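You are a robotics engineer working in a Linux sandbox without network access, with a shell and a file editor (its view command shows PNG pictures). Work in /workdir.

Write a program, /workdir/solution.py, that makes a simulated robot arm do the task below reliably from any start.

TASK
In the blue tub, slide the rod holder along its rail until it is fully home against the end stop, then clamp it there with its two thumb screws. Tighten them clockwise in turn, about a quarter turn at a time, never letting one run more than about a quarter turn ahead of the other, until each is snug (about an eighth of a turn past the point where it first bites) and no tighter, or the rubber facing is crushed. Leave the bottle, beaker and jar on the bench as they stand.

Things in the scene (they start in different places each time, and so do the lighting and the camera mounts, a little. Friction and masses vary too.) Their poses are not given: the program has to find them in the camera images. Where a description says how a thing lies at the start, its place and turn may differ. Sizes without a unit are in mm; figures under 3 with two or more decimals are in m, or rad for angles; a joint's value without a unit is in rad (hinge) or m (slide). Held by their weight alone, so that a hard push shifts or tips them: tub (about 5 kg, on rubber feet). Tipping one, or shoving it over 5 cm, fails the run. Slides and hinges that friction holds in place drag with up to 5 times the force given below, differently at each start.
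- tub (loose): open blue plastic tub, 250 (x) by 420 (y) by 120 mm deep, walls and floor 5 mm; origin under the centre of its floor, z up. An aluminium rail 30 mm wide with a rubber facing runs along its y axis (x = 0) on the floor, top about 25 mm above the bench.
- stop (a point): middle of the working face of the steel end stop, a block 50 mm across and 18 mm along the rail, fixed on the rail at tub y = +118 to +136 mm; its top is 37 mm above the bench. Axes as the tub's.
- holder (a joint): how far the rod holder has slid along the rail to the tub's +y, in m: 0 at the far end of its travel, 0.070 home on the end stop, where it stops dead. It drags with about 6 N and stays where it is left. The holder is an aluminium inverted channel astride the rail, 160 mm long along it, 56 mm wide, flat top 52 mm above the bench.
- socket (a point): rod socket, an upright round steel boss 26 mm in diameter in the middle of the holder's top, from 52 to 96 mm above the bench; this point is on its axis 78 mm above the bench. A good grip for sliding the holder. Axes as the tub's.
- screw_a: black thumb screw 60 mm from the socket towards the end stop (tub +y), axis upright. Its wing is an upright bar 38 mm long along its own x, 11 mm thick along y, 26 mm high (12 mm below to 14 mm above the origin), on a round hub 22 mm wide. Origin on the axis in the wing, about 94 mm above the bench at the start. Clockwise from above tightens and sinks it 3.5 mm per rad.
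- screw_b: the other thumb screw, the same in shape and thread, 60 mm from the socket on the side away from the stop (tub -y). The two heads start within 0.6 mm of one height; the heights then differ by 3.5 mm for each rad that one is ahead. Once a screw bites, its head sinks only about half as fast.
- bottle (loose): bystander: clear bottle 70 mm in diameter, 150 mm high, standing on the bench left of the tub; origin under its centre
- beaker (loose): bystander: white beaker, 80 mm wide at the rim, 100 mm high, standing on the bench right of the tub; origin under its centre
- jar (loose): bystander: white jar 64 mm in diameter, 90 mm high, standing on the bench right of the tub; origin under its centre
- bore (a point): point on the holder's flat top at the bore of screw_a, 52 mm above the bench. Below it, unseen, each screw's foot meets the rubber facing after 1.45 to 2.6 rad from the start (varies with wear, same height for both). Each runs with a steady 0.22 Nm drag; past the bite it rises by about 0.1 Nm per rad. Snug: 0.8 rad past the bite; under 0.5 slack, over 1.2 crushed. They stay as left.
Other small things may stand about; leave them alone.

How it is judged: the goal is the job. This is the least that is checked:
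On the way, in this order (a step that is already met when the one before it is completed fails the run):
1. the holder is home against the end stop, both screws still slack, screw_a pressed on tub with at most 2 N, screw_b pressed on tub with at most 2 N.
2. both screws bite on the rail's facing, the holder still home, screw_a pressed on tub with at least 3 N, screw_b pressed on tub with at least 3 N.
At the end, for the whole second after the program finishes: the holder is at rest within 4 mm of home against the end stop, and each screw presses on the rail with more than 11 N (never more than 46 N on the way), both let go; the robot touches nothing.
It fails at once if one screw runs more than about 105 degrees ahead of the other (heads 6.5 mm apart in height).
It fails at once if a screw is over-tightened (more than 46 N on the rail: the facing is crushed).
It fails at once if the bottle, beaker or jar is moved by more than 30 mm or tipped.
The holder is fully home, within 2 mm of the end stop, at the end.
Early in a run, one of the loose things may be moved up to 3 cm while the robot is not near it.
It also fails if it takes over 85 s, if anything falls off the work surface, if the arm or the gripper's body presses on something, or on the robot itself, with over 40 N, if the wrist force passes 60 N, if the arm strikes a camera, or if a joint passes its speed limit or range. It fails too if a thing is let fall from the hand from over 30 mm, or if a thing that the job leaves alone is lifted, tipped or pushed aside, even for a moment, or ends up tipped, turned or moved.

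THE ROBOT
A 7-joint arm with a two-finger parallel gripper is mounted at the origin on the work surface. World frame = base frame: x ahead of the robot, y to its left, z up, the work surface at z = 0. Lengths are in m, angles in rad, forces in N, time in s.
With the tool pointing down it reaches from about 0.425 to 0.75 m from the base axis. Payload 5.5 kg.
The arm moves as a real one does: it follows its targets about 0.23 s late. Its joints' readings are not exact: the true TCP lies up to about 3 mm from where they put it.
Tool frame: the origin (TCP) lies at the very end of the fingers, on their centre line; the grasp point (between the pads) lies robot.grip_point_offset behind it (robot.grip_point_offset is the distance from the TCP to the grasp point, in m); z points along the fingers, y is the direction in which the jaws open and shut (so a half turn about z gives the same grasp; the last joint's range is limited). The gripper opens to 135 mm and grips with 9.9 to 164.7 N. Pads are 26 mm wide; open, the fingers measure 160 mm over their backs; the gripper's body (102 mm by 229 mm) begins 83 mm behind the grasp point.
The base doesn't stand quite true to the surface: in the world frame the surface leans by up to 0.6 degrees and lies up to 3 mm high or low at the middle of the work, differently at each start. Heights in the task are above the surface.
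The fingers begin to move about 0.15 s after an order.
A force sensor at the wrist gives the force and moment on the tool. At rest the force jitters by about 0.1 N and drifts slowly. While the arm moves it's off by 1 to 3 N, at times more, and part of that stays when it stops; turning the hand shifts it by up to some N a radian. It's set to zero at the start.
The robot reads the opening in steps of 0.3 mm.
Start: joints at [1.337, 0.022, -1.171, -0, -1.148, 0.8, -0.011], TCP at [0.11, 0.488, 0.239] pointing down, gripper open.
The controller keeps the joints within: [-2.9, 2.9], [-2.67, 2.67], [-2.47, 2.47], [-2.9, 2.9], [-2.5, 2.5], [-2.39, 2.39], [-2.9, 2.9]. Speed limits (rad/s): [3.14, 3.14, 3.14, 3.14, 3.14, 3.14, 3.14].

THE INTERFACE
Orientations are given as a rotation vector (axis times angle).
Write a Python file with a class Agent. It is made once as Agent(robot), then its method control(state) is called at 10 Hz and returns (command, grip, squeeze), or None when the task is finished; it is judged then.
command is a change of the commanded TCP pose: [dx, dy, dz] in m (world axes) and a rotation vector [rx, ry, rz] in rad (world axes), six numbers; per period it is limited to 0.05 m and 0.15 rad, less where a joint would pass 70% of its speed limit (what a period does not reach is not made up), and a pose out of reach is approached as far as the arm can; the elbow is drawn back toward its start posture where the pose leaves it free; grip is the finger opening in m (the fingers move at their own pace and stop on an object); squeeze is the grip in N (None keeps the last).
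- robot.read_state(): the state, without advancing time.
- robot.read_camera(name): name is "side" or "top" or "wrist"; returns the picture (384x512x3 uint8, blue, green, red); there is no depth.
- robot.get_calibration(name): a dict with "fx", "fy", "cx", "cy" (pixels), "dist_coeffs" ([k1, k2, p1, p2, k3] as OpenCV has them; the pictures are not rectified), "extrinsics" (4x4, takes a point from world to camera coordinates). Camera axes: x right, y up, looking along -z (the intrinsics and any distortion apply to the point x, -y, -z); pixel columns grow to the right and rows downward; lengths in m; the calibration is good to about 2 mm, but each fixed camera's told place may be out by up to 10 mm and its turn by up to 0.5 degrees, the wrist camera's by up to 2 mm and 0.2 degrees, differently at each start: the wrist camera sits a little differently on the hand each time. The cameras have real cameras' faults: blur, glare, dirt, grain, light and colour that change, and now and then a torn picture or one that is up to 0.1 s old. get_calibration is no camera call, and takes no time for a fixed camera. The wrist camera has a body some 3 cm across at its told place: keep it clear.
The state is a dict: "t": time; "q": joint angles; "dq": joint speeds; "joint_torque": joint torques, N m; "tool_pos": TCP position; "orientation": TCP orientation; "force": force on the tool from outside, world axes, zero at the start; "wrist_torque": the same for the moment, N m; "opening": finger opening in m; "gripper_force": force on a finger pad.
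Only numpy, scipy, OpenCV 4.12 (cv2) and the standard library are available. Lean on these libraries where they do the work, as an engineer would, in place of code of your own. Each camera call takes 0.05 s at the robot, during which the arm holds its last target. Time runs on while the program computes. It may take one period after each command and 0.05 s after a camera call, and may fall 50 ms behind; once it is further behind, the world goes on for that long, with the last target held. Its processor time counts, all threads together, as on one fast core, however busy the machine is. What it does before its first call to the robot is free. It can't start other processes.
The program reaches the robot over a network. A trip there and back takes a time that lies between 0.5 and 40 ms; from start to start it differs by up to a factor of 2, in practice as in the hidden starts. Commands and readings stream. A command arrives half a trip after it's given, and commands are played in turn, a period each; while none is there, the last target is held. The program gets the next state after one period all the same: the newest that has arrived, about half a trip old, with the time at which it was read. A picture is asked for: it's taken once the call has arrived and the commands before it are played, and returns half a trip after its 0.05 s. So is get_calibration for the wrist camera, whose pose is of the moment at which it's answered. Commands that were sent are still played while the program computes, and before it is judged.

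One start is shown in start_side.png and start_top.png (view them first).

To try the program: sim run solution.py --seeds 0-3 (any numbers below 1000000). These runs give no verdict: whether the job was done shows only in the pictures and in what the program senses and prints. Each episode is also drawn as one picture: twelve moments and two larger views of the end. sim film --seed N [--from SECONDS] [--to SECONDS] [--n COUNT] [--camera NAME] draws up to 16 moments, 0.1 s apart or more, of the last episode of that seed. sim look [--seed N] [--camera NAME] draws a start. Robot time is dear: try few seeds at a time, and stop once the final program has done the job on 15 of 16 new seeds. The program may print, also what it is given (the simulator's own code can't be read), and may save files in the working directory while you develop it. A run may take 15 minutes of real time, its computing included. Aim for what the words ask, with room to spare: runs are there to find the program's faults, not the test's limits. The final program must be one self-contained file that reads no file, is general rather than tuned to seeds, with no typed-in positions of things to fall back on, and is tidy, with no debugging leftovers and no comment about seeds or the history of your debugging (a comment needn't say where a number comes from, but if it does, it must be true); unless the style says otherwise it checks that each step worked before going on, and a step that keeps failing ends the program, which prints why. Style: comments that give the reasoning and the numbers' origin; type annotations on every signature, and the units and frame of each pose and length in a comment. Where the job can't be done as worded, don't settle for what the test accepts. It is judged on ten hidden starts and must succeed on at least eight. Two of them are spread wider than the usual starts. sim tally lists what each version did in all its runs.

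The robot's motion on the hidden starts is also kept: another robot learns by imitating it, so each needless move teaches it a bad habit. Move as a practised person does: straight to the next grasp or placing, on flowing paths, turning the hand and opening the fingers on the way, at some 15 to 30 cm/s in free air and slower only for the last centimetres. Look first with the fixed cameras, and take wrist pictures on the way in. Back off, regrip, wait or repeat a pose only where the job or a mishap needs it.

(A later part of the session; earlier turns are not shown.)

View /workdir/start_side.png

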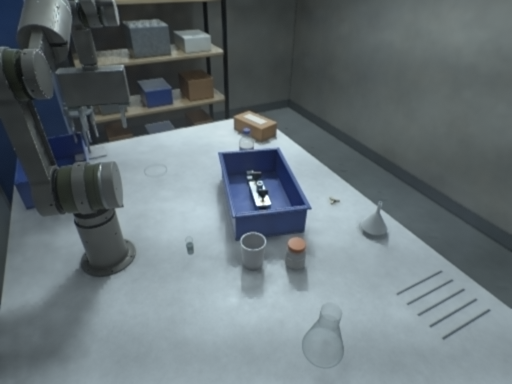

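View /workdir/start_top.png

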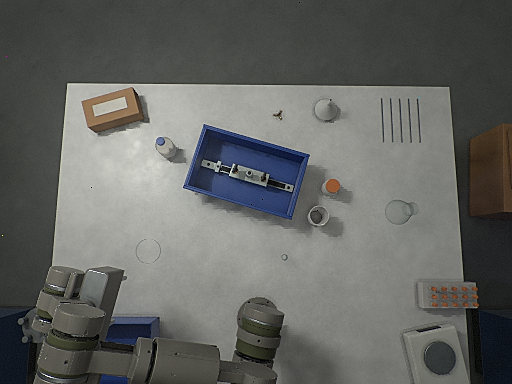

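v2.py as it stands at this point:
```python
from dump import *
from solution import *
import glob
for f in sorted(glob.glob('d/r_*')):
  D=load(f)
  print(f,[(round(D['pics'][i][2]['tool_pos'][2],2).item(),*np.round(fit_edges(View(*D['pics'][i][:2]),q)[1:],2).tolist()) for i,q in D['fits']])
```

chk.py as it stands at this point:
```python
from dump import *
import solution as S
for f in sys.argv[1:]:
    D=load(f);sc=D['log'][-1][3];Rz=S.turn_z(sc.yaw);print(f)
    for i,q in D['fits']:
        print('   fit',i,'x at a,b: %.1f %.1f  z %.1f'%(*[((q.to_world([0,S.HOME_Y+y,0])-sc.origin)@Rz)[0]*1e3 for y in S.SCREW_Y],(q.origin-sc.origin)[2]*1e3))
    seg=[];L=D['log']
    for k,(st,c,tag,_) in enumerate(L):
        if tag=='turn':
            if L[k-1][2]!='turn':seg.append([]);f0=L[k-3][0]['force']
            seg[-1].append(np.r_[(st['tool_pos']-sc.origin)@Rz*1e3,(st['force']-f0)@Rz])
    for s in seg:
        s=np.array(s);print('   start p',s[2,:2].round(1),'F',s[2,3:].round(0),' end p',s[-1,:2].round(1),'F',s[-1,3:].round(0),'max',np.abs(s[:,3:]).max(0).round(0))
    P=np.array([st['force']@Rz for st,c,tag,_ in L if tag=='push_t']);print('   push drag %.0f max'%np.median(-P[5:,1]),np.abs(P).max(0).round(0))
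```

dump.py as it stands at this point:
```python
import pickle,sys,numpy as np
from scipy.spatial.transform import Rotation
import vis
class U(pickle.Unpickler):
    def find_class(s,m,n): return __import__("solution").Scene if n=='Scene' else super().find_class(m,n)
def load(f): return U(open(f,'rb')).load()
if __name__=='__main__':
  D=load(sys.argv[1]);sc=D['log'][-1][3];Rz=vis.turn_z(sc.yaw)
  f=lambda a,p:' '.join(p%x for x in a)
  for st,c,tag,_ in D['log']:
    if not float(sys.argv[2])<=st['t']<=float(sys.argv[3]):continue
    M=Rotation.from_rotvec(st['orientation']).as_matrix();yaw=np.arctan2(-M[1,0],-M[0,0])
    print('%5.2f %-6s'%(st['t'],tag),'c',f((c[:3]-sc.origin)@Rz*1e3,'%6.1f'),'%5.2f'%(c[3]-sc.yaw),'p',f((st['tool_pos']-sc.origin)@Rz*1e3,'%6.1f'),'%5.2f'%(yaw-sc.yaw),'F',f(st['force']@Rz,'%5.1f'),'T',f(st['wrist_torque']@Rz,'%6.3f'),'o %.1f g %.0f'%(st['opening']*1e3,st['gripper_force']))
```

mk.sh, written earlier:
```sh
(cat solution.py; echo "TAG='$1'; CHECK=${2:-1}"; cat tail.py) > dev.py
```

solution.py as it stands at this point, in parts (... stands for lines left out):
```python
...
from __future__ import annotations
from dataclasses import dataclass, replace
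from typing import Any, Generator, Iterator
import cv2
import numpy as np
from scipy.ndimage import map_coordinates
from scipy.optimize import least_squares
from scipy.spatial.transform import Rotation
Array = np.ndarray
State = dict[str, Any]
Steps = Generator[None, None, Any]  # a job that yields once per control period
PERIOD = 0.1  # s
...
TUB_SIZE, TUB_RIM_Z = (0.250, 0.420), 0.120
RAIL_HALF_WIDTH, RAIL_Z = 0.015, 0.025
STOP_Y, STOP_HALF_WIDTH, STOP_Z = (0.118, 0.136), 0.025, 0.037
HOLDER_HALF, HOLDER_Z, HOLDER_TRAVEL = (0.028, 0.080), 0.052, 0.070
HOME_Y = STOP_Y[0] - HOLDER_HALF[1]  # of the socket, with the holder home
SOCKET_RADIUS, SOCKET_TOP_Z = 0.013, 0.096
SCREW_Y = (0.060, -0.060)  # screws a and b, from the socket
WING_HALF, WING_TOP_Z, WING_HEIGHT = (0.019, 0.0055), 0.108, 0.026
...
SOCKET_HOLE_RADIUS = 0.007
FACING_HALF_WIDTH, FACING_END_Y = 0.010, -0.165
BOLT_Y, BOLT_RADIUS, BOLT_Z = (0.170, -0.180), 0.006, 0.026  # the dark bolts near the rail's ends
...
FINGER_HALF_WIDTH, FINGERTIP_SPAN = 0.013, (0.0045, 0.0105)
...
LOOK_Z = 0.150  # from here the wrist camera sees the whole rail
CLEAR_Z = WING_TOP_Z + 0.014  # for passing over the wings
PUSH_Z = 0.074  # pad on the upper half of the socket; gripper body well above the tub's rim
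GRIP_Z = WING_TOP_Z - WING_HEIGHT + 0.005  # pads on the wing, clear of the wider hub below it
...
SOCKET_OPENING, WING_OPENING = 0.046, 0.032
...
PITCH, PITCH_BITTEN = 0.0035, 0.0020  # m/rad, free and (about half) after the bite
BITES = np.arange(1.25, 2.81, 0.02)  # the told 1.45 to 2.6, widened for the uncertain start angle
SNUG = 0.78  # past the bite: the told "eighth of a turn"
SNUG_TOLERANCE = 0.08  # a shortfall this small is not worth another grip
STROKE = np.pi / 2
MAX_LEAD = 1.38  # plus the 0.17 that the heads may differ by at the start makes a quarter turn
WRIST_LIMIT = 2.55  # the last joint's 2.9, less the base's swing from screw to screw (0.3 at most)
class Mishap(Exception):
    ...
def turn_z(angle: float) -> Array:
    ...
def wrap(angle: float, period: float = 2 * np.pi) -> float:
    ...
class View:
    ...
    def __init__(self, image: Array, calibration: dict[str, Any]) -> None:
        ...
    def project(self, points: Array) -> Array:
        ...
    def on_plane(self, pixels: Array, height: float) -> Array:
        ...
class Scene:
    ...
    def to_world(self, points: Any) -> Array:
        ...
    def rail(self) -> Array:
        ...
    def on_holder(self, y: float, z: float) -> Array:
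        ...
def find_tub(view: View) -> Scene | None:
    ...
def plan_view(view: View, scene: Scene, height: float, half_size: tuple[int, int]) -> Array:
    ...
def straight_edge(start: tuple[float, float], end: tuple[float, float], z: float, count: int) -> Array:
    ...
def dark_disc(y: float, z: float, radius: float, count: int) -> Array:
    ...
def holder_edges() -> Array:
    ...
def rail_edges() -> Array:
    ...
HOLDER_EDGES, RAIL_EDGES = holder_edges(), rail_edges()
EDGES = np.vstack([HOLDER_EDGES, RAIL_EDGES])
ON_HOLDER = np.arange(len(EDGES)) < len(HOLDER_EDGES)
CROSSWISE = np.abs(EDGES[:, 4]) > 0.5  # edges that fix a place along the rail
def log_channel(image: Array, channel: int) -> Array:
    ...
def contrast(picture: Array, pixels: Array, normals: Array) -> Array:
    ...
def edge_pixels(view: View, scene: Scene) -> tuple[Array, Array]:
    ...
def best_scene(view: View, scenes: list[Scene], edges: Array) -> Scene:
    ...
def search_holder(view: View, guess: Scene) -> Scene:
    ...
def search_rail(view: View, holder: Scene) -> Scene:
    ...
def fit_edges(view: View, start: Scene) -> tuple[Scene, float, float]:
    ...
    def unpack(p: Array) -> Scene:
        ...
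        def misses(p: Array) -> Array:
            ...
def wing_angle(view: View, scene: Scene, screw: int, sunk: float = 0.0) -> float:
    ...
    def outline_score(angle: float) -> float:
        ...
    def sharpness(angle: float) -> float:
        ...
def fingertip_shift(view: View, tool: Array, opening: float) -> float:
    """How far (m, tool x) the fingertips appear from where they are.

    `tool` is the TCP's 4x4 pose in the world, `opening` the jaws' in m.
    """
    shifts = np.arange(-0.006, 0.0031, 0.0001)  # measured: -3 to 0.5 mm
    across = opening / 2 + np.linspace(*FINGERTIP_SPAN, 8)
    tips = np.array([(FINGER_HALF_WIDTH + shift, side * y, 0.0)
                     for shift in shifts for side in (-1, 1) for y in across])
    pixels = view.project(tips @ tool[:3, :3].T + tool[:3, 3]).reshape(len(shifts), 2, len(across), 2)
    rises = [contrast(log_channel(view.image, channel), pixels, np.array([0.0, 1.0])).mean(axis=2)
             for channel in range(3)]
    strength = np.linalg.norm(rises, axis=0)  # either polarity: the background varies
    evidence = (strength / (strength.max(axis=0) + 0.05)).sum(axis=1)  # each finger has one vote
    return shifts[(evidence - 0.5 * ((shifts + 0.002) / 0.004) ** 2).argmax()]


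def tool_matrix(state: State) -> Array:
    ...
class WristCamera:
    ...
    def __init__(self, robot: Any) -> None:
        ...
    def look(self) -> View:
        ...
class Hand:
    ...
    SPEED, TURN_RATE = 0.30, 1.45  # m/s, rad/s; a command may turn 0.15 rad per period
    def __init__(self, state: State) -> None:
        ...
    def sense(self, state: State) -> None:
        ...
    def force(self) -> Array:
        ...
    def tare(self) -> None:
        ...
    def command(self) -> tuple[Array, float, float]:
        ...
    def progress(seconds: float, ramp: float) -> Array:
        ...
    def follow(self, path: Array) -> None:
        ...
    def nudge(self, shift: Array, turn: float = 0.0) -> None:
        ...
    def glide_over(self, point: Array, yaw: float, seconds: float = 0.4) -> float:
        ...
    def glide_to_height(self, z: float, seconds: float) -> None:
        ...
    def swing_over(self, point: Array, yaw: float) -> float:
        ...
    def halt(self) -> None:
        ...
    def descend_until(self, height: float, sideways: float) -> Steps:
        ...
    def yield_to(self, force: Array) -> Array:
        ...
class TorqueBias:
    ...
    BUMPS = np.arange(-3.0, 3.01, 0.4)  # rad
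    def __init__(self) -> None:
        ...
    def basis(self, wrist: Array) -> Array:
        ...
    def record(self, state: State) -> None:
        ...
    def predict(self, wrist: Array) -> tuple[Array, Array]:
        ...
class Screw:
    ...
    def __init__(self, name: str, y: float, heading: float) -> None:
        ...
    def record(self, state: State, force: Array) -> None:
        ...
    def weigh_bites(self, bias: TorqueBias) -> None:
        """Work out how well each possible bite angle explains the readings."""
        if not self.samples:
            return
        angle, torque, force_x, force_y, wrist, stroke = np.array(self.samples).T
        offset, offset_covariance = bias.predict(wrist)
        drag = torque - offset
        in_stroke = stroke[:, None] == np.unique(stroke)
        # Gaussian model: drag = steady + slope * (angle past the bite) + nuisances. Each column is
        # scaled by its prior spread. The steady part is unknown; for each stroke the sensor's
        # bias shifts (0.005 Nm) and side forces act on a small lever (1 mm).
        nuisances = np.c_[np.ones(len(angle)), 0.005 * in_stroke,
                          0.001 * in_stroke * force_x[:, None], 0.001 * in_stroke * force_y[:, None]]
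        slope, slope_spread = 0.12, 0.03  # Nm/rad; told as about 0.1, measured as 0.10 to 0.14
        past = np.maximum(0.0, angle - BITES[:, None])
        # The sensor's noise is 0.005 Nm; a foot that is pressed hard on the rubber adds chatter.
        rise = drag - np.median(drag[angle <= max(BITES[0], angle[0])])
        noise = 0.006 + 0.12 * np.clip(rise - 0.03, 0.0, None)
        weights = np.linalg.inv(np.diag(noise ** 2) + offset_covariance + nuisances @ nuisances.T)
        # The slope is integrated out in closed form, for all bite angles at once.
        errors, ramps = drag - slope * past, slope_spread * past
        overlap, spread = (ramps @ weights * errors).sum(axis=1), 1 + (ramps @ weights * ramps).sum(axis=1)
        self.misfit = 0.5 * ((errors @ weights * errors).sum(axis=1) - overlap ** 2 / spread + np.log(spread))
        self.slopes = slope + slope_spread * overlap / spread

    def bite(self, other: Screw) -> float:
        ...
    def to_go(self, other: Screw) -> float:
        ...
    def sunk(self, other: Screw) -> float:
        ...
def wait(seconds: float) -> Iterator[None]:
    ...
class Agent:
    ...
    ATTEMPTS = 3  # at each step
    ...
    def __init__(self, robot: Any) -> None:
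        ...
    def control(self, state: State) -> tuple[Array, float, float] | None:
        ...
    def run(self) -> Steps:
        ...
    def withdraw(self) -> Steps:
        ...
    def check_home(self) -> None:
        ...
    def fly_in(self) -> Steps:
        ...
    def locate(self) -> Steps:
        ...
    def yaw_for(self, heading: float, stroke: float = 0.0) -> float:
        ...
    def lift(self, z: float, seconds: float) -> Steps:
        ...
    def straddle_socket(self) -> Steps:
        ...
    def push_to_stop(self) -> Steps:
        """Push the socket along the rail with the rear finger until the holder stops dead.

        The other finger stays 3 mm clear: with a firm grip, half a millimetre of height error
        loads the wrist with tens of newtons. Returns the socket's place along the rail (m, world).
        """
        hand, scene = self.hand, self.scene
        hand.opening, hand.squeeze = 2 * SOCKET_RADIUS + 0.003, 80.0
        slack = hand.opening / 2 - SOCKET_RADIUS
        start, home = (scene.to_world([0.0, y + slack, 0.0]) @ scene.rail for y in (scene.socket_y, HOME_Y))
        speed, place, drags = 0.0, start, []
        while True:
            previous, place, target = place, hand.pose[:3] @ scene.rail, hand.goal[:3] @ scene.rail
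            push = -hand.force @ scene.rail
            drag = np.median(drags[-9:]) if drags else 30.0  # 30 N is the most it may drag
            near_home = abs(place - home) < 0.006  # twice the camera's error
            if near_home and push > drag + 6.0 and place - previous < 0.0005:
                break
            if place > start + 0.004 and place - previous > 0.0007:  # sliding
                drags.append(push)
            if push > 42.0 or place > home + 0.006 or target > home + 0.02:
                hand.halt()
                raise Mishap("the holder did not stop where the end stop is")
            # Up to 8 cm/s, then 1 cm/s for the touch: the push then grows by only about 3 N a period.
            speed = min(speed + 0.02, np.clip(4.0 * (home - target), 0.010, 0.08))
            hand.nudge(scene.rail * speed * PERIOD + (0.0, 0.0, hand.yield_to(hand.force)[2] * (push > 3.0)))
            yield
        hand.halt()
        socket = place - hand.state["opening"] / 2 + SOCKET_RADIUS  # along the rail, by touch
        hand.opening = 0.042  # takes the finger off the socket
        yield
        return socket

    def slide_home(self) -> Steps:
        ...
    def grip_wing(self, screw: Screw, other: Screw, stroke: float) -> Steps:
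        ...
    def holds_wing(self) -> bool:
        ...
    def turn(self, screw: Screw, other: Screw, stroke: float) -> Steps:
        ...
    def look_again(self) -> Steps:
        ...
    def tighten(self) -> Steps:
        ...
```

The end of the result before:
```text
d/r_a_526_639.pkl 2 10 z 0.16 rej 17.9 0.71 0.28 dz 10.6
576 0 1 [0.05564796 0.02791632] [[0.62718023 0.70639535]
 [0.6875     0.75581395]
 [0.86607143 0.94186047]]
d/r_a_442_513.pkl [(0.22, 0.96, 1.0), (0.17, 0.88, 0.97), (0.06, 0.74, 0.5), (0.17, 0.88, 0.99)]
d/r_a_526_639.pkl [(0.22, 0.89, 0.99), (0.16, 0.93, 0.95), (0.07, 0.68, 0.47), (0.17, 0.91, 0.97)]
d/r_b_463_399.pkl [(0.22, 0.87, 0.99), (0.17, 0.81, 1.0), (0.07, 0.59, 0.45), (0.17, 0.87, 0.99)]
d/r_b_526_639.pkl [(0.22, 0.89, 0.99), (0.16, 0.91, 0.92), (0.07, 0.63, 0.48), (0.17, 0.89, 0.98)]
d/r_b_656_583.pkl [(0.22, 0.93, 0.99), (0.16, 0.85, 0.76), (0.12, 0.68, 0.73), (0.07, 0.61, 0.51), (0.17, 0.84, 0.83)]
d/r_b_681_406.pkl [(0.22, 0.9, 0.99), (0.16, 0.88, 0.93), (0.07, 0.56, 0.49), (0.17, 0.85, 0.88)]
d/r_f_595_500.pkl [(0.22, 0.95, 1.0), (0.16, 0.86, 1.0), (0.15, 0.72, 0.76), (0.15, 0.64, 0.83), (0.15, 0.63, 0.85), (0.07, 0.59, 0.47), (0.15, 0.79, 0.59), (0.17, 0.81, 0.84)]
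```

```bash
cd /workdir; for s in $(seq 16 55); do for c in wrist top; do f=$(sim look --seed $s --camera $c | sed 's/picture: //'); mv $f L/${c}_$s.png; done; done
cat > v2.py <<'E'
import pickle
from solution import *
D=pickle.load(open('d/start0.pkl','rb'));cal=D['wrist'][1];st=D['st']
for s in range(56):
    t=find_tub(View(cv2.imread(f'L/top_{s}.png'),D['top'][1]))
    print(s,'%.1f'%(1e3*fingertip_shift(View(cv2.imread(f'L/wrist_{s}.png'),cal),tool_matrix(st),st['opening'])),None if t is None else '%.2f %.2f %.2f'%(*t.origin[:2],t.yaw),end=' | ' if s%4<3 else '\n')
E
python3 v2.py; sim run solution.py --seeds 100-103
```

```text
0 -3.0 0.48 0.00 -0.35 | 1 -2.5 0.50 0.06 0.32 | 2 -2.7 0.54 0.06 -0.32 | 3 -1.9 0.64 -0.12 0.03
4 -0.3 0.59 -0.02 -0.32 | 5 0.2 0.54 0.13 -0.15 | 6 -1.5 0.46 -0.10 -0.11 | 7 -2.0 0.49 0.07 -0.23
8 -2.0 0.46 0.05 0.17 | 9 -1.5 0.65 0.08 0.21 | 10 -2.1 0.70 -0.10 -0.29 | 11 -2.5 0.44 -0.01 -0.33
12 -1.3 0.64 0.17 -0.25 | 13 -1.9 0.62 0.16 -0.17 | 14 -2.1 0.70 -0.01 0.22 | 15 -1.5 0.65 0.09 -0.35
16 -3.0 0.50 -0.02 -0.10 | 17 -0.8 0.58 -0.06 -0.12 | 18 -3.0 0.60 0.08 -0.33 | 19 -1.6 0.44 0.13 -0.32
20 -1.5 0.57 0.01 0.00 | 21 -0.9 0.61 0.01 -0.28 | 22 -2.0 0.47 -0.18 0.11 | 23 -2.6 0.63 0.02 -0.30
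24 0.2 0.52 0.01 -0.03 | 25 -2.1 0.45 -0.04 -0.08 | 26 -3.2 0.66 -0.01 0.11 | 27 -1.0 0.68 -0.17 -0.16
28 -0.2 0.54 -0.03 -0.35 | 29 -3.0 0.46 -0.03 -0.15 | 30 -2.0 0.54 -0.11 0.08 | 31 -0.4 0.58 -0.03 -0.06
32 -1.5 0.64 -0.11 -0.11 | 33 0.4 0.47 0.10 -0.20 | 34 -2.6 0.46 0.09 0.07 | 35 -1.9 0.45 -0.04 0.32
36 -0.7 0.55 -0.12 -0.10 | 37 -1.4 0.60 -0.03 0.15 | 38 -2.5 0.60 -0.03 0.06 | 39 -0.9 0.50 -0.05 -0.14
40 -1.5 0.54 0.01 -0.31 | 41 -0.9 0.63 0.10 0.21 | 42 -1.5 0.56 0.11 0.09 | 43 -0.2 0.68 -0.06 0.21
44 -2.5 0.60 -0.15 0.35 | 45 -2.1 0.48 0.03 0.21 | 46 0.3 0.65 -0.08 0.09 | 47 -0.4 0.48 0.04 -0.26
48 0.4 0.62 0.02 0.10 | 49 -0.9 0.51 -0.12 0.10 | 50 -1.4 0.56 0.10 0.32 | 51 -0.3 0.61 -0.10 -0.23
52 -2.0 0.64 -0.01 -0.35 | 53 -0.4 0.61 0.12 0.31 | 54 -0.8 0.62 -0.10 0.05 | 55 -0.9 0.61 -0.06 -0.21
seed 100: ran (30.27 s)
  peaks (forces smoothed over 0.04 s; joint_speed as a share of its limit): {'wrist_N': 20.78, 'joint_speed': 0.5}
  printed:
    Screw a bit at 2.02 rad and is left 0.78 rad past that.
    Screw b bit at 2.09 rad and is left 0.79 rad past that.
    The holder is clamped at home (gap seen: -0.5 mm).
seed 101: ran (31.02 s)
  peaks (forces smoothed over 0.04 s; joint_speed as a share of its limit): {'wrist_N': 16.73, 'joint_speed': 0.49}
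  printed:
    Screw a bit at 2.14 rad and is left 0.81 rad past that.
    Screw b bit at 2.28 rad and is left 0.78 rad past that.
    The holder is clamped at home (gap seen: -1.2 mm).
seed 102: ran (32.72 s)
  peaks (forces smoothed over 0.04 s; joint_speed as a share of its limit): {'wrist_N': 22.18, 'joint_speed': 0.54}
  printed:
    Screw a bit at 2.39 rad and is left 0.78 rad past that.
    Screw b bit at 2.37 rad and is left 0.77 rad past that.
    The holder is clamped at home (gap seen: 1.0 mm).
seed 103: ran (35.82 s)
  peaks (forces smoothed over 0.04 s; joint_speed as a share of its limit): {'wrist_N': 17.74, 'joint_speed': 0.5}
  printed:
    Trying the slide again: the holder did not stop where the end stop is.
    Screw a bit at 2.42 rad and is left 0.78 rad past that.
    Screw b bit at 2.42 rad and is left 0.73 rad past that.
    The holder is clamped at home (gap seen: 0.3 mm).
seed 100 drawn, picture: /workdir/pics/film_16_100.png
seed 101 drawn, picture: /workdir/pics/film_16_101.png
seed 102 drawn, picture: /workdir/pics/film_16_102.png
seed 103 drawn, picture: /workdir/pics/film_16_103.png
4 run
```

```bash
cd /workdir; sh mk.sh c; sim run dev.py --seeds 102-103; python3 chk.py d/r_c*
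```

View /workdir/pics/film_16_103.png

```text
seed 102: ran (34.18 s)
  peaks (forces smoothed over 0.04 s; joint_speed as a share of its limit): {'wrist_N': 22.18, 'joint_speed': 0.54}
  printed:
    fit t=3.0 [433.6  49.9  -5.7] yaw -0.1384 y 9.0  0.91 1.00 shift 0.0
    fit t=3.6 [433.8  50.1  -4.9] yaw -0.1375 y 8.9  0.88 0.98 shift 0.0
    fit t=5.8 [438.   78.6  -4.4] yaw -0.1305 y 37.8  0.54 0.49 shift 0.0
    Screw a bit at 2.39 rad and is left 0.78 rad past that.
    Screw b bit at 2.37 rad and is left 0.77 rad past that.
    fit t=31.4 [438.7  77.4  -6.5] yaw -0.1325 y 37.0  0.87 0.52 shift 0.0
    The holder is clamped at home (gap seen: 1.0 mm).
    done t=31.4 wings [-5, -7] slopes [0.099, 0.138] strokes [3, 2] socket [437.9  78.   -4.4]
    fit t=32.8 [437.8  78.4  -5.7] yaw -0.1378 y 37.3  0.89 0.90 shift 0.0
    /workdir/d/r_c_432_540.pkl
seed 103: ran (37.27 s)
  peaks (forces smoothed over 0.04 s; joint_speed as a share of its limit): {'wrist_N': 17.74, 'joint_speed': 0.5}
  printed:
    fit t=3.3 [466.6 -85.4  -4.3] yaw 0.2551 y -20.7  0.89 0.97 shift 0.0
    fit t=4.0 [466.5 -85.1  -4.3] yaw 0.2568 y -20.4  0.91 0.99 shift 0.0
    Trying the slide again: the holder did not stop where the end stop is.
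    fit t=9.0 [450.8 -20.1  -3.3] yaw 0.2556 y 38.1  0.75 0.65 shift 0.0
    Screw a bit at 2.42 rad and is left 0.78 rad past that.
    Screw b bit at 2.42 rad and is left 0.73 rad past that.
    fit t=34.5 [451.7 -19.4  -4.2] yaw 0.2568 y 37.7  0.88 0.53 shift 0.0
    The holder is clamped at home (gap seen: 0.3 mm).
    done t=34.5 wings [-7, -5] slopes [0.09, 0.093] strokes [3, 2] socket [450.8 -20.1  -3.3]
    fit t=35.9 [450.6 -19.2  -4.1] yaw 0.2554 y 38.3  0.88 0.98 shift 0.0
    /workdir/d/r_c_460_443.pkl
seed 102 drawn, picture: /workdir/pics/film_18_102.png
seed 103 drawn, picture: /workdir/pics/film_18_103.png
2 run
d/r_c_432_540.pkl
   fit 0 x at a,b: -0.3 -0.4  z -1.4
   fit 1 x at a,b: -0.2 -0.2  z -0.6
   fit 2 x at a,b: -0.4 0.4  z 0.0
   fit 3 x at a,b: 0.5 1.1  z -2.1
   fit 4 x at a,b: -0.1 -0.1  z -1.3
   start p [-0.3 98.5] F [  1. -12.   4.]  end p [-1.  98.1] F [  4. -15.   3.] max [ 6. 15.  4.]
   start p [  0.2 -22.1] F [-1. -6.  7.]  end p [ -1.2 -23.5] F [-2. -5.  3.] max [ 3. 17.  7.]
   start p [-0.3 98.2] F [-8.  1.  5.]  end p [-0.4 98. ] F [ 2. -3. -0.] max [10.  3.  6.]
   start p [ -0.5 -21.8] F [-10.   3.   8.]  end p [ -0.7 -22. ] F [ 2. -6. -3.] max [17.  6.  8.]
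   start p [ 0.1 98.2] F [ 0. -2.  0.]  end p [ 0.1 98.2] F [ 1. -4.  1.] max [1. 7. 3.]
   push drag 13 max [ 3. 20. 14.]
d/r_c_460_443.pkl
   fit 0 x at a,b: -1.2 -1.3  z -1.1
   fit 1 x at a,b: -1.4 -1.3  z -1.0
   fit 2 x at a,b: 0.0 0.0  z 0.0
   fit 3 x at a,b: 1.0 1.1  z -1.0
   fit 4 x at a,b: 0.1 0.1  z -0.8
   start p [ 0.4 98.3] F [ -3. -12.   2.]  end p [ 0.5 98.2] F [ -3. -12.   2.] max [ 4. 26.  3.]
   start p [  0.3 -22.3] F [-4. -7.  1.]  end p [ -0.1 -22.9] F [-3. -4.  1.] max [ 4. 15.  3.]
   start p [ 0.2 98.5] F [-0. -0.  1.]  end p [ 1.4 98.1] F [  1. -11.  -3.] max [ 3. 11.  4.]
   start p [  0.  -21.5] F [-3. -0.  2.]  end p [  1.  -22.4] F [ 1. -7. -3.] max [4. 8. 4.]
   start p [ 0.4 97.9] F [-1. -7. -1.]  end p [ 0.4 97.9] F [ 0. -8.  0.] max [ 1. 16.  2.]
   push drag 13 max [ 7. 18. 11.]
```

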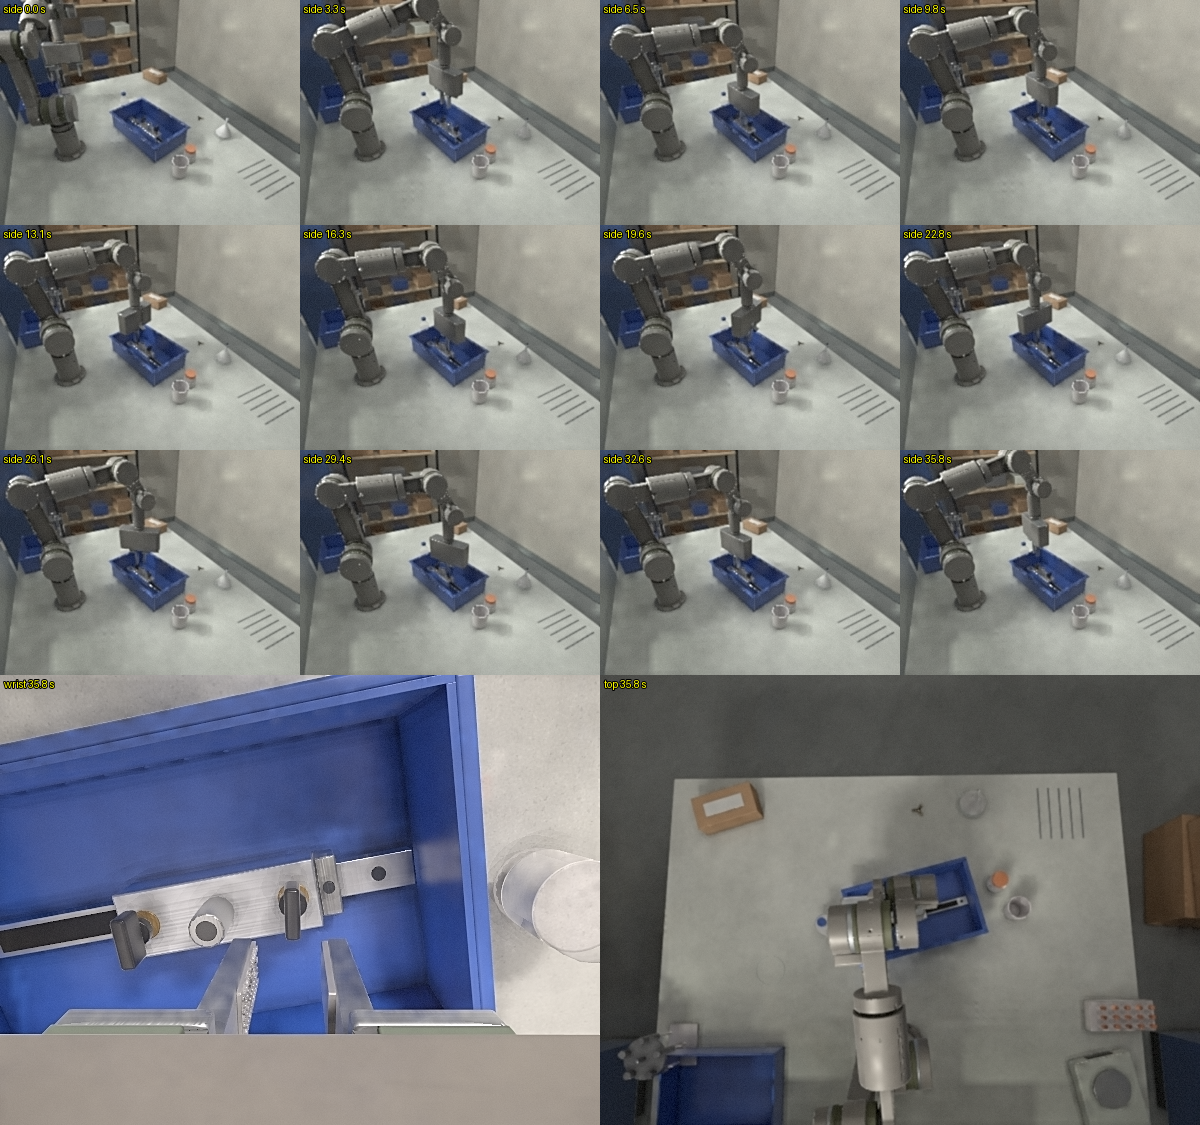

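```bash
cd /workdir; python3 dump.py d/r_c_460_443.pkl 4.7 7.8 | cut -c1-130;  python3 dump.py d/r_c_460_443.pkl 10.6 13.2 | cut -c1-130; python3 dump.py d/r_c_432_540.pkl 4.4 6.2 | cut -c1-130
```

```text
 4.71 descen c   -1.3  -28.8   73.0  0.00 p   -1.0  -28.5   85.6  0.00 F  -0.3  -0.7  -0.7 T  0.018  0.039  0.024 o 46.0 g 0
 4.81 push_t c   -1.3  -26.8   73.0  0.00 p   -1.1  -28.5   79.3  0.00 F  -0.3  -0.8  -0.3 T  0.008  0.033  0.018 o 46.0 g 0
 4.91 push_t c   -1.3  -22.8   73.0  0.00 p   -1.1  -28.5   76.0  0.00 F  -0.6  -0.8  -0.4 T  0.006  0.030  0.017 o 46.0 g 0
 5.01 push_t c   -1.3  -16.8   73.0  0.00 p   -1.4  -28.4   74.4  0.00 F  -0.5  -0.5   0.1 T  0.000  0.025  0.025 o 41.5 g 0
 5.11 push_t c   -1.3   -8.8   73.2  0.00 p   -2.0  -27.6   72.9  0.00 F  -4.0 -16.0  11.3 T -3.641  0.894 -0.036 o 30.9 g 6
 5.21 push_t c   -1.3   -0.8   73.4  0.00 p   -1.2  -25.3   71.7 -0.00 F  -3.2 -13.3  10.9 T -3.230  0.798 -0.024 o 29.3 g 6
 5.31 push_t c   -1.3    7.2   73.7  0.00 p   -0.8  -20.3   71.2 -0.00 F  -6.8 -13.1  10.6 T -3.253  1.550 -0.067 o 29.3 g 6
 5.41 push_t c   -1.3   15.2   73.9  0.00 p   -0.6  -13.8   71.1 -0.00 F  -7.3 -13.0   9.5 T -3.293  1.778 -0.072 o 29.3 g 6
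 5.51 push_t c   -1.3   21.6   74.0  0.00 p   -0.6   -6.3   71.2 -0.00 F  -7.0 -13.8   7.6 T -3.273  1.616 -0.061 o 29.3 g 6
 5.61 push_t c   -1.3   25.4   74.2  0.00 p   -0.5    1.6   71.2 -0.00 F  -6.6 -12.9   5.3 T -3.221  1.461 -0.045 o 29.3 g 6
 5.71 push_t c   -1.3   27.7   74.3  0.00 p   -0.5    9.0   71.3 -0.00 F  -5.4 -12.0   4.1 T -3.105  1.277 -0.047 o 29.3 g 6
 5.81 push_t c   -1.3   29.1   74.3  0.00 p   -0.5   15.0   71.3 -0.00 F  -4.9 -12.8   1.7 T -2.992  1.115 -0.027 o 29.3 g 6
 5.91 push_t c   -1.3   30.1   74.3  0.00 p   -0.5   19.4   71.3 -0.00 F  -4.5 -12.1   0.7 T -2.902  0.995 -0.020 o 29.0 g 6
 6.01 push_t c   -1.3   31.1   74.3  0.00 p   -0.5   22.4   71.3 -0.00 F  -4.1 -11.8  -0.3 T -2.854  0.911 -0.013 o 29.0 g 6
 6.11 push_t c   -1.3   32.1   74.3  0.00 p   -0.5   24.4   71.3 -0.00 F  -3.9 -12.1  -0.5 T -2.831  0.850 -0.017 o 29.0 g 6
 6.21 push_t c   -1.3   33.1   74.3  0.00 p   -0.5   25.8   71.3 -0.00 F  -3.8 -12.0  -0.4 T -2.814  0.820 -0.017 o 29.0 g 6
 6.31 push_t c   -1.3   34.1   74.3  0.00 p   -0.5   27.0   71.3 -0.00 F  -3.5 -11.9  -1.0 T -2.801  0.805 -0.011 o 29.0 g 6
 6.41 push_t c   -1.3   35.1   74.3  0.00 p   -0.5   28.1   71.3 -0.00 F  -3.7 -11.8  -1.2 T -2.801  0.792 -0.018 o 29.0 g 6
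 6.51 push_t c   -1.3   36.1   74.3  0.00 p   -0.5   29.1   71.3 -0.00 F  -3.4 -12.0  -0.9 T -2.807  0.790 -0.013 o 29.0 g 6
 6.61 push_t c   -1.3   37.1   74.3  0.00 p   -0.5   30.1   71.3 -0.00 F  -4.2 -15.2  -1.4 T -3.601  0.896 -0.009 o 29.3 g 7
 6.71 push_t c   -1.3   38.1   74.3  0.00 p   -0.3   30.8   71.3 -0.00 F  -4.2 -17.6  -2.0 T -4.102  0.923 -0.017 o 29.3 g 8
 6.81 push_t c   -1.3   39.1   74.3  0.00 p   -0.1   31.6   71.4 -0.00 F  -3.9 -17.1  -2.1 T -4.053  0.783 -0.012 o 29.3 g 8
 6.91 push_t c   -1.3   40.1   74.2  0.00 p    0.0   32.6   71.4 -0.00 F  -3.1 -17.3  -2.6 T -4.046  0.673 -0.009 o 29.3 g 8
 7.01 push_t c   -1.3   41.1   74.2  0.00 p    0.2   33.5   71.4 -0.00 F  -2.6 -17.2  -2.7 T -4.046  0.602 -0.008 o 29.3 g 8
 7.11 push_t c   -1.3   42.1   74.1  0.00 p    0.3   34.5   71.4 -0.00 F  -2.7 -16.9  -2.3 T -4.045  0.547 -0.002 o 29.3 g 8
 7.21 push_t c   -1.4   43.1   74.1  0.00 p    0.4   35.5   71.4 -0.00 F  -2.3 -17.3  -2.4 T -4.067  0.518 -0.004 o 29.3 g 8
 7.31 push_t c   -1.4   44.1   74.1  0.00 p    0.5   36.5   71.4 -0.00 F  -2.4 -17.3  -2.0 T -4.083  0.495  0.004 o 29.3 g 8
 7.41 lift   c    0.6   37.4   71.4  0.00 p    0.6   37.4   71.4 -0.00 F  -2.1 -17.5  -2.2 T -4.093  0.486  0.005 o 29.3 g 8
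 7.51 lift   c    0.6   37.4   71.4  0.00 p    0.7   38.3   71.3 -0.00 F  -2.4 -15.7  -0.5 T -3.829  0.478 -0.006 o 29.3 g 8
 7.61 lift   c    0.6   37.4   74.3  0.00 p    0.7   38.5   71.3 -0.00 F  -0.9  -2.6   0.0 T -0.205  0.059  0.015 o 33.5 g 0
 7.71 lift   c    0.6   37.4   82.7  0.00 p    0.7   38.5   71.3 -0.00 F  -0.4  -0.4  -0.2 T  0.034  0.010  0.024 o 44.1 g 0
10.66 grip_w c    0.0   98.1   87.0 -0.12 p   -0.5   98.2   95.7 -0.12 F  -0.9  -0.3  -0.1 T  0.013  0.032  0.018 o 31.9 g 0
10.76 grip_w c    0.0   98.1   87.0 -0.12 p    0.3   98.4   92.3 -0.12 F  -0.7   0.1  -0.3 T  0.018  0.047  0.020 o 31.9 g 0
10.86 grip_w c    0.0   98.1   87.0 -0.12 p    0.6   98.5   90.8 -0.12 F  -0.7  -0.3  -0.2 T  0.024  0.049  0.021 o 31.9 g 0
10.96 grip_w c    0.0   98.1   87.0 -0.12 p    0.8   98.6   89.8 -0.12 F  -0.6  -0.4   0.0 T  0.017  0.038  0.019 o 31.9 g 0
11.06 grip_w c    0.0   98.1   87.0 -0.12 p    0.6   98.6   88.8 -0.12 F  -0.6  -0.5  -0.0 T  0.012  0.047  0.029 o 31.9 g 0
11.16 grip_w c    0.0   98.1   87.0 -0.12 p    0.4   98.7   88.2 -0.12 F  -0.6  -0.4  -0.1 T  0.012  0.046  0.028 o 31.9 g 0
11.26 grip_w c    0.0   98.1   87.0 -0.12 p    0.4   98.7   87.9 -0.12 F  -0.8  -0.5  -0.0 T  0.002  0.046  0.031 o 27.7 g 0
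11.36 turn   c   -0.1   97.7   86.9 -0.16 p    0.4   98.2   87.7 -0.12 F  -4.3 -26.2   1.5 T -6.355  0.928 -0.249 o 10.9 g 43
11.46 turn   c   -0.2   97.5   86.7 -0.23 p    0.4   98.3   87.7 -0.12 F  -3.4 -13.1   2.0 T -3.194  0.719 -0.181 o 10.9 g 40
11.56 turn   c   -0.2   97.3   86.4 -0.32 p    0.4   98.3   87.7 -0.13 F  -3.2 -12.9   1.8 T -3.268  0.671  0.238 o 10.9 g 40
11.66 turn   c   -0.2   97.3   86.1 -0.41 p    0.4   98.3   87.7 -0.17 F  -2.9 -13.2  -2.1 T -3.298  0.589  0.253 o 10.9 g 40
11.76 turn   c   -0.2   97.3   85.8 -0.50 p    0.4   98.3   87.4 -0.23 F  -3.0 -13.2   1.3 T -3.283  0.568  0.242 o 10.9 g 40
11.86 turn   c   -0.2   97.3   85.5 -0.59 p    0.4   98.3   87.2 -0.31 F  -2.0 -13.9  -0.3 T -3.313  0.351  0.247 o 10.9 g 40
11.96 turn   c   -0.2   97.3   85.1 -0.68 p    0.3   98.3   86.9 -0.39 F  -1.4 -13.5  -0.2 T -3.355  0.174  0.254 o 10.9 g 40
12.06 turn   c   -0.2   97.3   84.8 -0.77 p    0.4   98.3   86.6 -0.48 F  -2.6 -14.1  -0.4 T -3.278  0.485  0.258 o 10.9 g 40
12.16 turn   c   -0.2   97.3   84.5 -0.86 p    0.4   98.3   86.3 -0.57 F  -1.8 -13.3  -0.2 T -3.318  0.341  0.248 o 10.9 g 40
12.26 turn   c   -0.2   97.3   84.2 -0.95 p    0.4   98.3   86.0 -0.65 F  -2.3 -13.5  -0.3 T -3.308  0.407  0.255 o 10.9 g 40
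12.36 turn   c   -0.2   97.3   83.9 -1.04 p    0.4   98.3   85.7 -0.74 F  -2.3 -13.3  -0.7 T -3.330  0.336  0.256 o 10.9 g 40
12.46 turn   c   -0.2   97.3   83.5 -1.13 p    0.4   98.3   85.4 -0.83 F  -0.6 -12.9  -1.5 T -3.395  0.155  0.268 o 10.9 g 40
12.56 turn   c   -0.2   97.3   83.2 -1.22 p    0.5   98.2   85.1 -0.92 F  -3.2 -13.3  -1.6 T -3.335  0.532  0.260 o 10.9 g 40
12.66 turn   c   -0.2   97.3   82.8 -1.31 p    0.5   98.2   84.8 -1.01 F  -2.0 -13.7  -1.0 T -3.398  0.338  0.260 o 10.9 g 40
12.76 turn   c   -0.2   97.3   82.5 -1.40 p    0.4   98.3   84.5 -1.10 F  -1.8 -13.7  -2.6 T -3.464  0.199  0.255 o 10.9 g 40
12.86 turn   c   -0.2   97.3   82.2 -1.47 p    0.5   98.2   84.1 -1.19 F  -3.1 -13.0  -2.0 T -3.451  0.391  0.260 o 10.9 g 40
12.96 turn   c   -0.2   97.3   82.0 -1.50 p    0.5   98.2   83.9 -1.28 F  -2.3 -13.3  -2.2 T -3.534  0.188  0.262 o 10.9 g 40
13.06 turn   c   -0.2   97.3   82.0 -1.50 p    0.4   98.3   83.6 -1.37 F  -2.2 -13.4  -3.0 T -3.465  0.072  0.253 o 10.9 g 40
13.16 turn   c   -0.2   97.3   82.0 -1.50 p    0.5   98.2   83.2 -1.43 F  -3.4 -12.3   2.4 T -3.357  0.493  0.225 o 10.9 g 40
 4.42 push_t c   -0.2   11.8   73.4  0.00 p    0.2   10.3   80.6 -0.00 F   0.6  -0.1   0.0 T  0.025  0.025 -0.003 o 46.0 g 0
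 4.52 push_t c   -0.2   15.8   73.4  0.00 p    0.1   10.3   76.9 -0.00 F   0.5   0.0  -0.3 T  0.006  0.032  0.004 o 46.0 g 0
 4.62 push_t c   -0.2   21.8   73.4  0.00 p    0.0   11.0   75.3  0.00 F  -0.1   0.0  -0.2 T -0.009  0.029 -0.002 o 41.5 g 0
 4.72 push_t c   -0.2   29.3   73.6  0.00 p   -0.0   12.6   74.6 -0.00 F   1.5 -12.6  11.7 T -3.180 -0.116  0.008 o 30.9 g 6
 4.82 push_t c   -0.2   33.7   73.9  0.00 p   -0.3   15.8   73.7 -0.00 F   2.5 -12.8  13.0 T -3.391 -0.417  0.036 o 29.3 g 6
 4.92 push_t c   -0.2   36.4   74.2  0.00 p   -1.0   20.7   72.1 -0.00 F   3.4 -13.1  13.8 T -3.375 -0.646  0.047 o 29.3 g 7
 5.02 push_t c   -0.2   38.0   74.4  0.00 p   -1.5   26.0   71.2 -0.00 F   1.1 -13.0  13.6 T -3.331 -0.247  0.017 o 29.3 g 6
 5.12 push_t c   -0.2   39.0   74.7  0.00 p   -1.4   30.5   71.1 -0.00 F  -1.5 -12.1  14.3 T -3.269  0.289 -0.021 o 29.3 g 6
 5.22 push_t c   -0.2   40.0   75.0  0.00 p   -1.4   33.7   71.1 -0.00 F  -2.1 -12.5  14.1 T -3.214  0.653 -0.047 o 29.3 g 6
 5.32 push_t c   -0.2   41.0   75.2  0.00 p   -1.3   35.9   71.2 -0.00 F  -3.3 -11.9  12.6 T -3.166  0.908 -0.062 o 29.3 g 6
 5.42 push_t c   -0.2   42.0   75.4  0.00 p   -1.3   37.4   71.2 -0.00 F  -1.7 -11.7   9.4 T -3.097  0.523 -0.031 o 29.3 g 6
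 5.52 push_t c   -0.2   43.0   75.5  0.00 p   -1.4   38.6   71.3 -0.00 F  -1.3 -11.9   6.8 T -3.060  0.370 -0.026 o 29.3 g 6
 5.62 push_t c   -0.2   44.0   75.6  0.00 p   -1.4   39.6   71.3 -0.00 F  -0.0 -17.3   5.3 T -4.262  0.021 -0.004 o 29.3 g 9
 5.72 push_t c   -1.4   39.7   71.3  0.00 p   -1.4   39.7   71.3 -0.00 F   1.2 -19.9   4.0 T -4.912 -0.202  0.007 o 29.3 g 10
 5.82 lift   c   -1.4   39.7   71.3  0.00 p   -1.4   39.7   71.3 -0.00 F   0.9 -21.9   4.8 T -5.402 -0.181  0.010 o 29.3 g 11
 5.97 lift   c   -1.4   39.7   71.3  0.00 p   -0.3   40.3   71.4 -0.00 F   0.7  -0.4   0.1 T -0.016 -0.023  0.004 o 39.0 g 0
 6.07 lift   c   -1.4   39.7   76.1  0.00 p   -0.1   40.4   71.4 -0.00 F   0.0   0.3  -0.3 T  0.033  0.024 -0.004 o 41.5 g 0
 6.17 lift   c   -1.4   39.7   88.8  0.00 p   -0.1   40.4   71.4  0.00 F  -0.0  -0.2   0.1 T  0.029  0.029 -0.010 o 41.9 g 0
```

```bash
cd /workdir; python3 - <<'E'
s=open('solution.py').read()
def rep(a,b):
    global s
    assert s.count(a)==1,a
    s=s.replace(a,b)
rep("speed, place, drags = 0.0, start, []","speed, place, drags, rises = 0.0, start, [], 0")
rep('''            near_home = abs(place - home) < 0.006  # twice the camera's error
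            if near_home and push > drag + 6.0 and place - previous < 0.0005:
                break
''','''            near_home = abs(place - home) < 0.006  # twice the camera's error
            # The tub may slide at only 5 N above the drag, so a small rise, felt twice, must do.
            rises = rises + 1 if near_home and push > drag + 2.5 else 0
            if rises == 2:
                break
''')
rep('''            hand.nudge(scene.rail * speed * PERIOD + (0.0, 0.0, hand.yield_to(hand.force)[2] * (push > 3.0)))
''','''            # Bearing down a little, within the pad's friction, helps the tub's feet to hold.
            lift = hand.yield_to(hand.force - (0.0, 0.0, min(0.6 * push, 10.0)))[2] if push > 3.0 else 0.0
            hand.nudge(scene.rail * speed * PERIOD + (0.0, 0.0, lift))
''')
rep('''        socket = place - hand.state["opening"] / 2 + SOCKET_RADIUS  # along the rail, by touch
        hand.opening = 0.042  # takes the finger off the socket
        yield
        return socket
''','''        hand.opening = 0.042  # takes the finger off the socket
        yield  # the hand has now stopped, and the finger has yet to move
        return hand.pose[:3] @ scene.rail - hand.state["opening"] / 2 + SOCKET_RADIUS
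''')
rep("# measured: -3 to 0.5 mm","# measured: -3.2 to 0.4 mm")
rep("measured as 0.10 to 0.14","measured as 0.09 to 0.15")
open('solution.py','w').write(s)
E
sh mk.sh d; sim run dev.py --seeds 103; python3 chk.py d/r_d*;  python3 dump.py d/r_d_* 5.2 7.3 | cut -c1-130
```

```text
seed 103: ran (38.17 s)
  peaks (forces smoothed over 0.04 s; joint_speed as a share of its limit): {'wrist_N': 21.0, 'joint_speed': 0.5}
  printed:
    fit t=3.3 [466.6 -85.4  -4.3] yaw 0.2551 y -20.7  0.89 0.97 shift 0.0
    fit t=4.0 [466.5 -85.1  -4.3] yaw 0.2568 y -20.4  0.91 0.99 shift 0.0
    fit t=6.9 [451.5 -26.9  -3.7] yaw 0.2588 y 38.2  0.70 0.43 shift 0.0
    Screw a bit at 2.51 rad and is left 0.77 rad past that.
    Screw b bit at 2.46 rad and is left 0.78 rad past that.
    fit t=35.6 [451.8 -27.   -4.3] yaw 0.2554 y 38.2  0.89 0.95 shift 0.0
    The holder is clamped at home (gap seen: -0.2 mm).
    done t=35.6 wings [-7, -5] slopes [0.108, 0.097] strokes [3, 3] socket [451.9 -28.5  -3.7]
    fit t=36.8 [451.7 -27.   -4.2] yaw 0.2555 y 38.2  0.88 0.94 shift 0.0
    /workdir/d/r_d_461_434.pkl
seed 103 drawn, picture: /workdir/pics/film_19_103.png
1 run
d/r_d_461_434.pkl
   fit 0 x at a,b: -0.1 -0.3  z -0.6
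   fit 1 x at a,b: -0.3 -0.3  z -0.6
   fit 2 x at a,b: -0.1 0.1  z 0.0
   fit 3 x at a,b: 0.3 0.1  z -0.6
   fit 4 x at a,b: 0.2 0.0  z -0.5
   start p [ 0.4 98.6] F [ -3. -11.   0.]  end p [ 0.5 98.5] F [ -3. -11.   2.] max [ 3. 12.  3.]
   start p [  0.5 -22. ] F [-3. -4.  1.]  end p [ -0.1 -22.7] F [-4. -5.  1.] max [ 4. 13.  3.]
   start p [ 0.1 98.4] F [-0.  3.  1.]  end p [ 0.9 97.9] F [ 2. -1. -2.] max [3. 4. 4.]
   start p [ -0.1 -21.9] F [-3.  0.  2.]  end p [  0.2 -22. ] F [-1. -4. -3.] max [5. 4. 4.]
   start p [ 0.3 98. ] F [0. 1. 0.]  end p [ 0.2 98. ] F [-1. -4.  1.] max [1. 4. 2.]
   start p [  0.4 -21.8] F [-4. -8. -0.]  end p [  0.4 -22. ] F [-2. -8. -2.] max [ 4. 14.  2.]
   push drag 12 max [ 7. 20. 11.]
 5.21 push_t c   -0.3    7.6   73.6  0.00 p   -0.3  -17.0   72.1 -0.00 F  -3.2 -13.3  10.9 T -3.228  0.797 -0.023 o 29.3 g 6
 5.31 push_t c   -0.3   15.6   73.7  0.00 p    0.2  -11.9   71.6 -0.00 F  -6.5 -13.1  10.7 T -3.253  1.490 -0.062 o 29.3 g 6
 5.41 push_t c   -0.3   23.6   73.7  0.00 p    0.5   -5.5   71.5 -0.00 F  -7.4 -13.0  10.7 T -3.309  1.799 -0.072 o 29.3 g 6
 5.51 push_t c   -0.3   30.0   73.8  0.00 p    0.5    2.0   71.5 -0.00 F  -7.2 -13.8   9.9 T -3.304  1.669 -0.063 o 29.3 g 6
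 5.61 push_t c   -0.3   33.8   73.8  0.00 p    0.6    9.9   71.5 -0.00 F  -7.1 -12.9   8.9 T -3.271  1.591 -0.052 o 29.3 g 6
 5.71 push_t c   -0.3   36.1   73.9  0.00 p    0.6   17.3   71.5 -0.00 F  -6.1 -12.0   8.8 T -3.172  1.477 -0.058 o 29.3 g 6
 5.81 push_t c   -0.3   37.5   73.9  0.00 p    0.6   23.3   71.5 -0.00 F  -6.0 -12.7   7.5 T -3.073  1.371 -0.042 o 29.3 g 6
 5.91 push_t c   -0.3   38.5   73.9  0.00 p    0.6   27.7   71.6 -0.00 F  -5.7 -12.1   7.0 T -2.992  1.296 -0.038 o 29.0 g 6
 6.01 push_t c   -0.3   39.5   73.9  0.00 p    0.6   30.7   71.6 -0.00 F  -5.4 -11.8   6.4 T -2.951  1.242 -0.032 o 29.0 g 6
 6.11 push_t c   -0.3   40.5   73.9  0.00 p    0.6   32.7   71.6 -0.00 F  -5.3 -12.1   6.5 T -2.931  1.200 -0.037 o 29.0 g 6
 6.21 push_t c   -0.3   41.5   74.0  0.00 p    0.7   34.1   71.6 -0.00 F  -5.3 -12.0   6.7 T -2.917  1.179 -0.038 o 29.0 g 6
 6.31 push_t c   -0.3   42.5   74.0  0.00 p    0.7   35.3   71.6 -0.00 F  -4.9 -11.9   6.2 T -2.904  1.167 -0.032 o 29.0 g 6
 6.41 push_t c   -0.3   43.5   74.0  0.00 p    0.7   36.3   71.6 -0.00 F  -5.1 -11.8   6.0 T -2.904  1.153 -0.040 o 29.0 g 6
 6.51 push_t c   -0.3   44.5   74.0  0.00 p    0.7   37.4   71.6 -0.00 F  -4.8 -12.0   6.3 T -2.909  1.147 -0.034 o 29.0 g 6
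 6.61 push_t c   -0.3   45.5   74.0  0.00 p    0.7   38.4   71.6 -0.00 F  -5.2 -12.0   6.0 T -2.995  1.145 -0.029 o 29.0 g 6
 6.71 push_t c   -0.3   46.5   73.9  0.00 p    0.7   38.5   71.6 -0.00 F  -5.9 -19.0   4.5 T -4.574  1.347 -0.040 o 29.3 g 9
 6.81 push_t c    0.8   38.8   71.6  0.00 p    0.8   38.8   71.6 -0.01 F  -5.6 -19.6   4.1 T -4.745  1.179 -0.033 o 29.3 g 10
 6.91 lift   c    0.8   38.8   71.6  0.00 p    1.0   39.7   71.6 -0.00 F  -4.3 -17.4   5.2 T -4.270  0.965 -0.025 o 29.3 g 9
 7.06 lift   c    0.8   38.8   71.6  0.00 p    0.9   39.9   71.5 -0.00 F  -0.8  -0.4  -0.2 T -0.007  0.074  0.021 o 39.0 g 0
 7.16 lift   c    0.8   38.8   76.4  0.00 p    0.9   39.8   71.5  0.00 F  -0.5  -0.3   0.1 T  0.025  0.059  0.024 o 41.5 g 0
 7.26 lift   c    0.8   38.8   89.0  0.00 p    0.7   39.3   71.5  0.00 F  -0.5  -0.4   0.0 T  0.013  0.052  0.025 o 41.9 g 0
```

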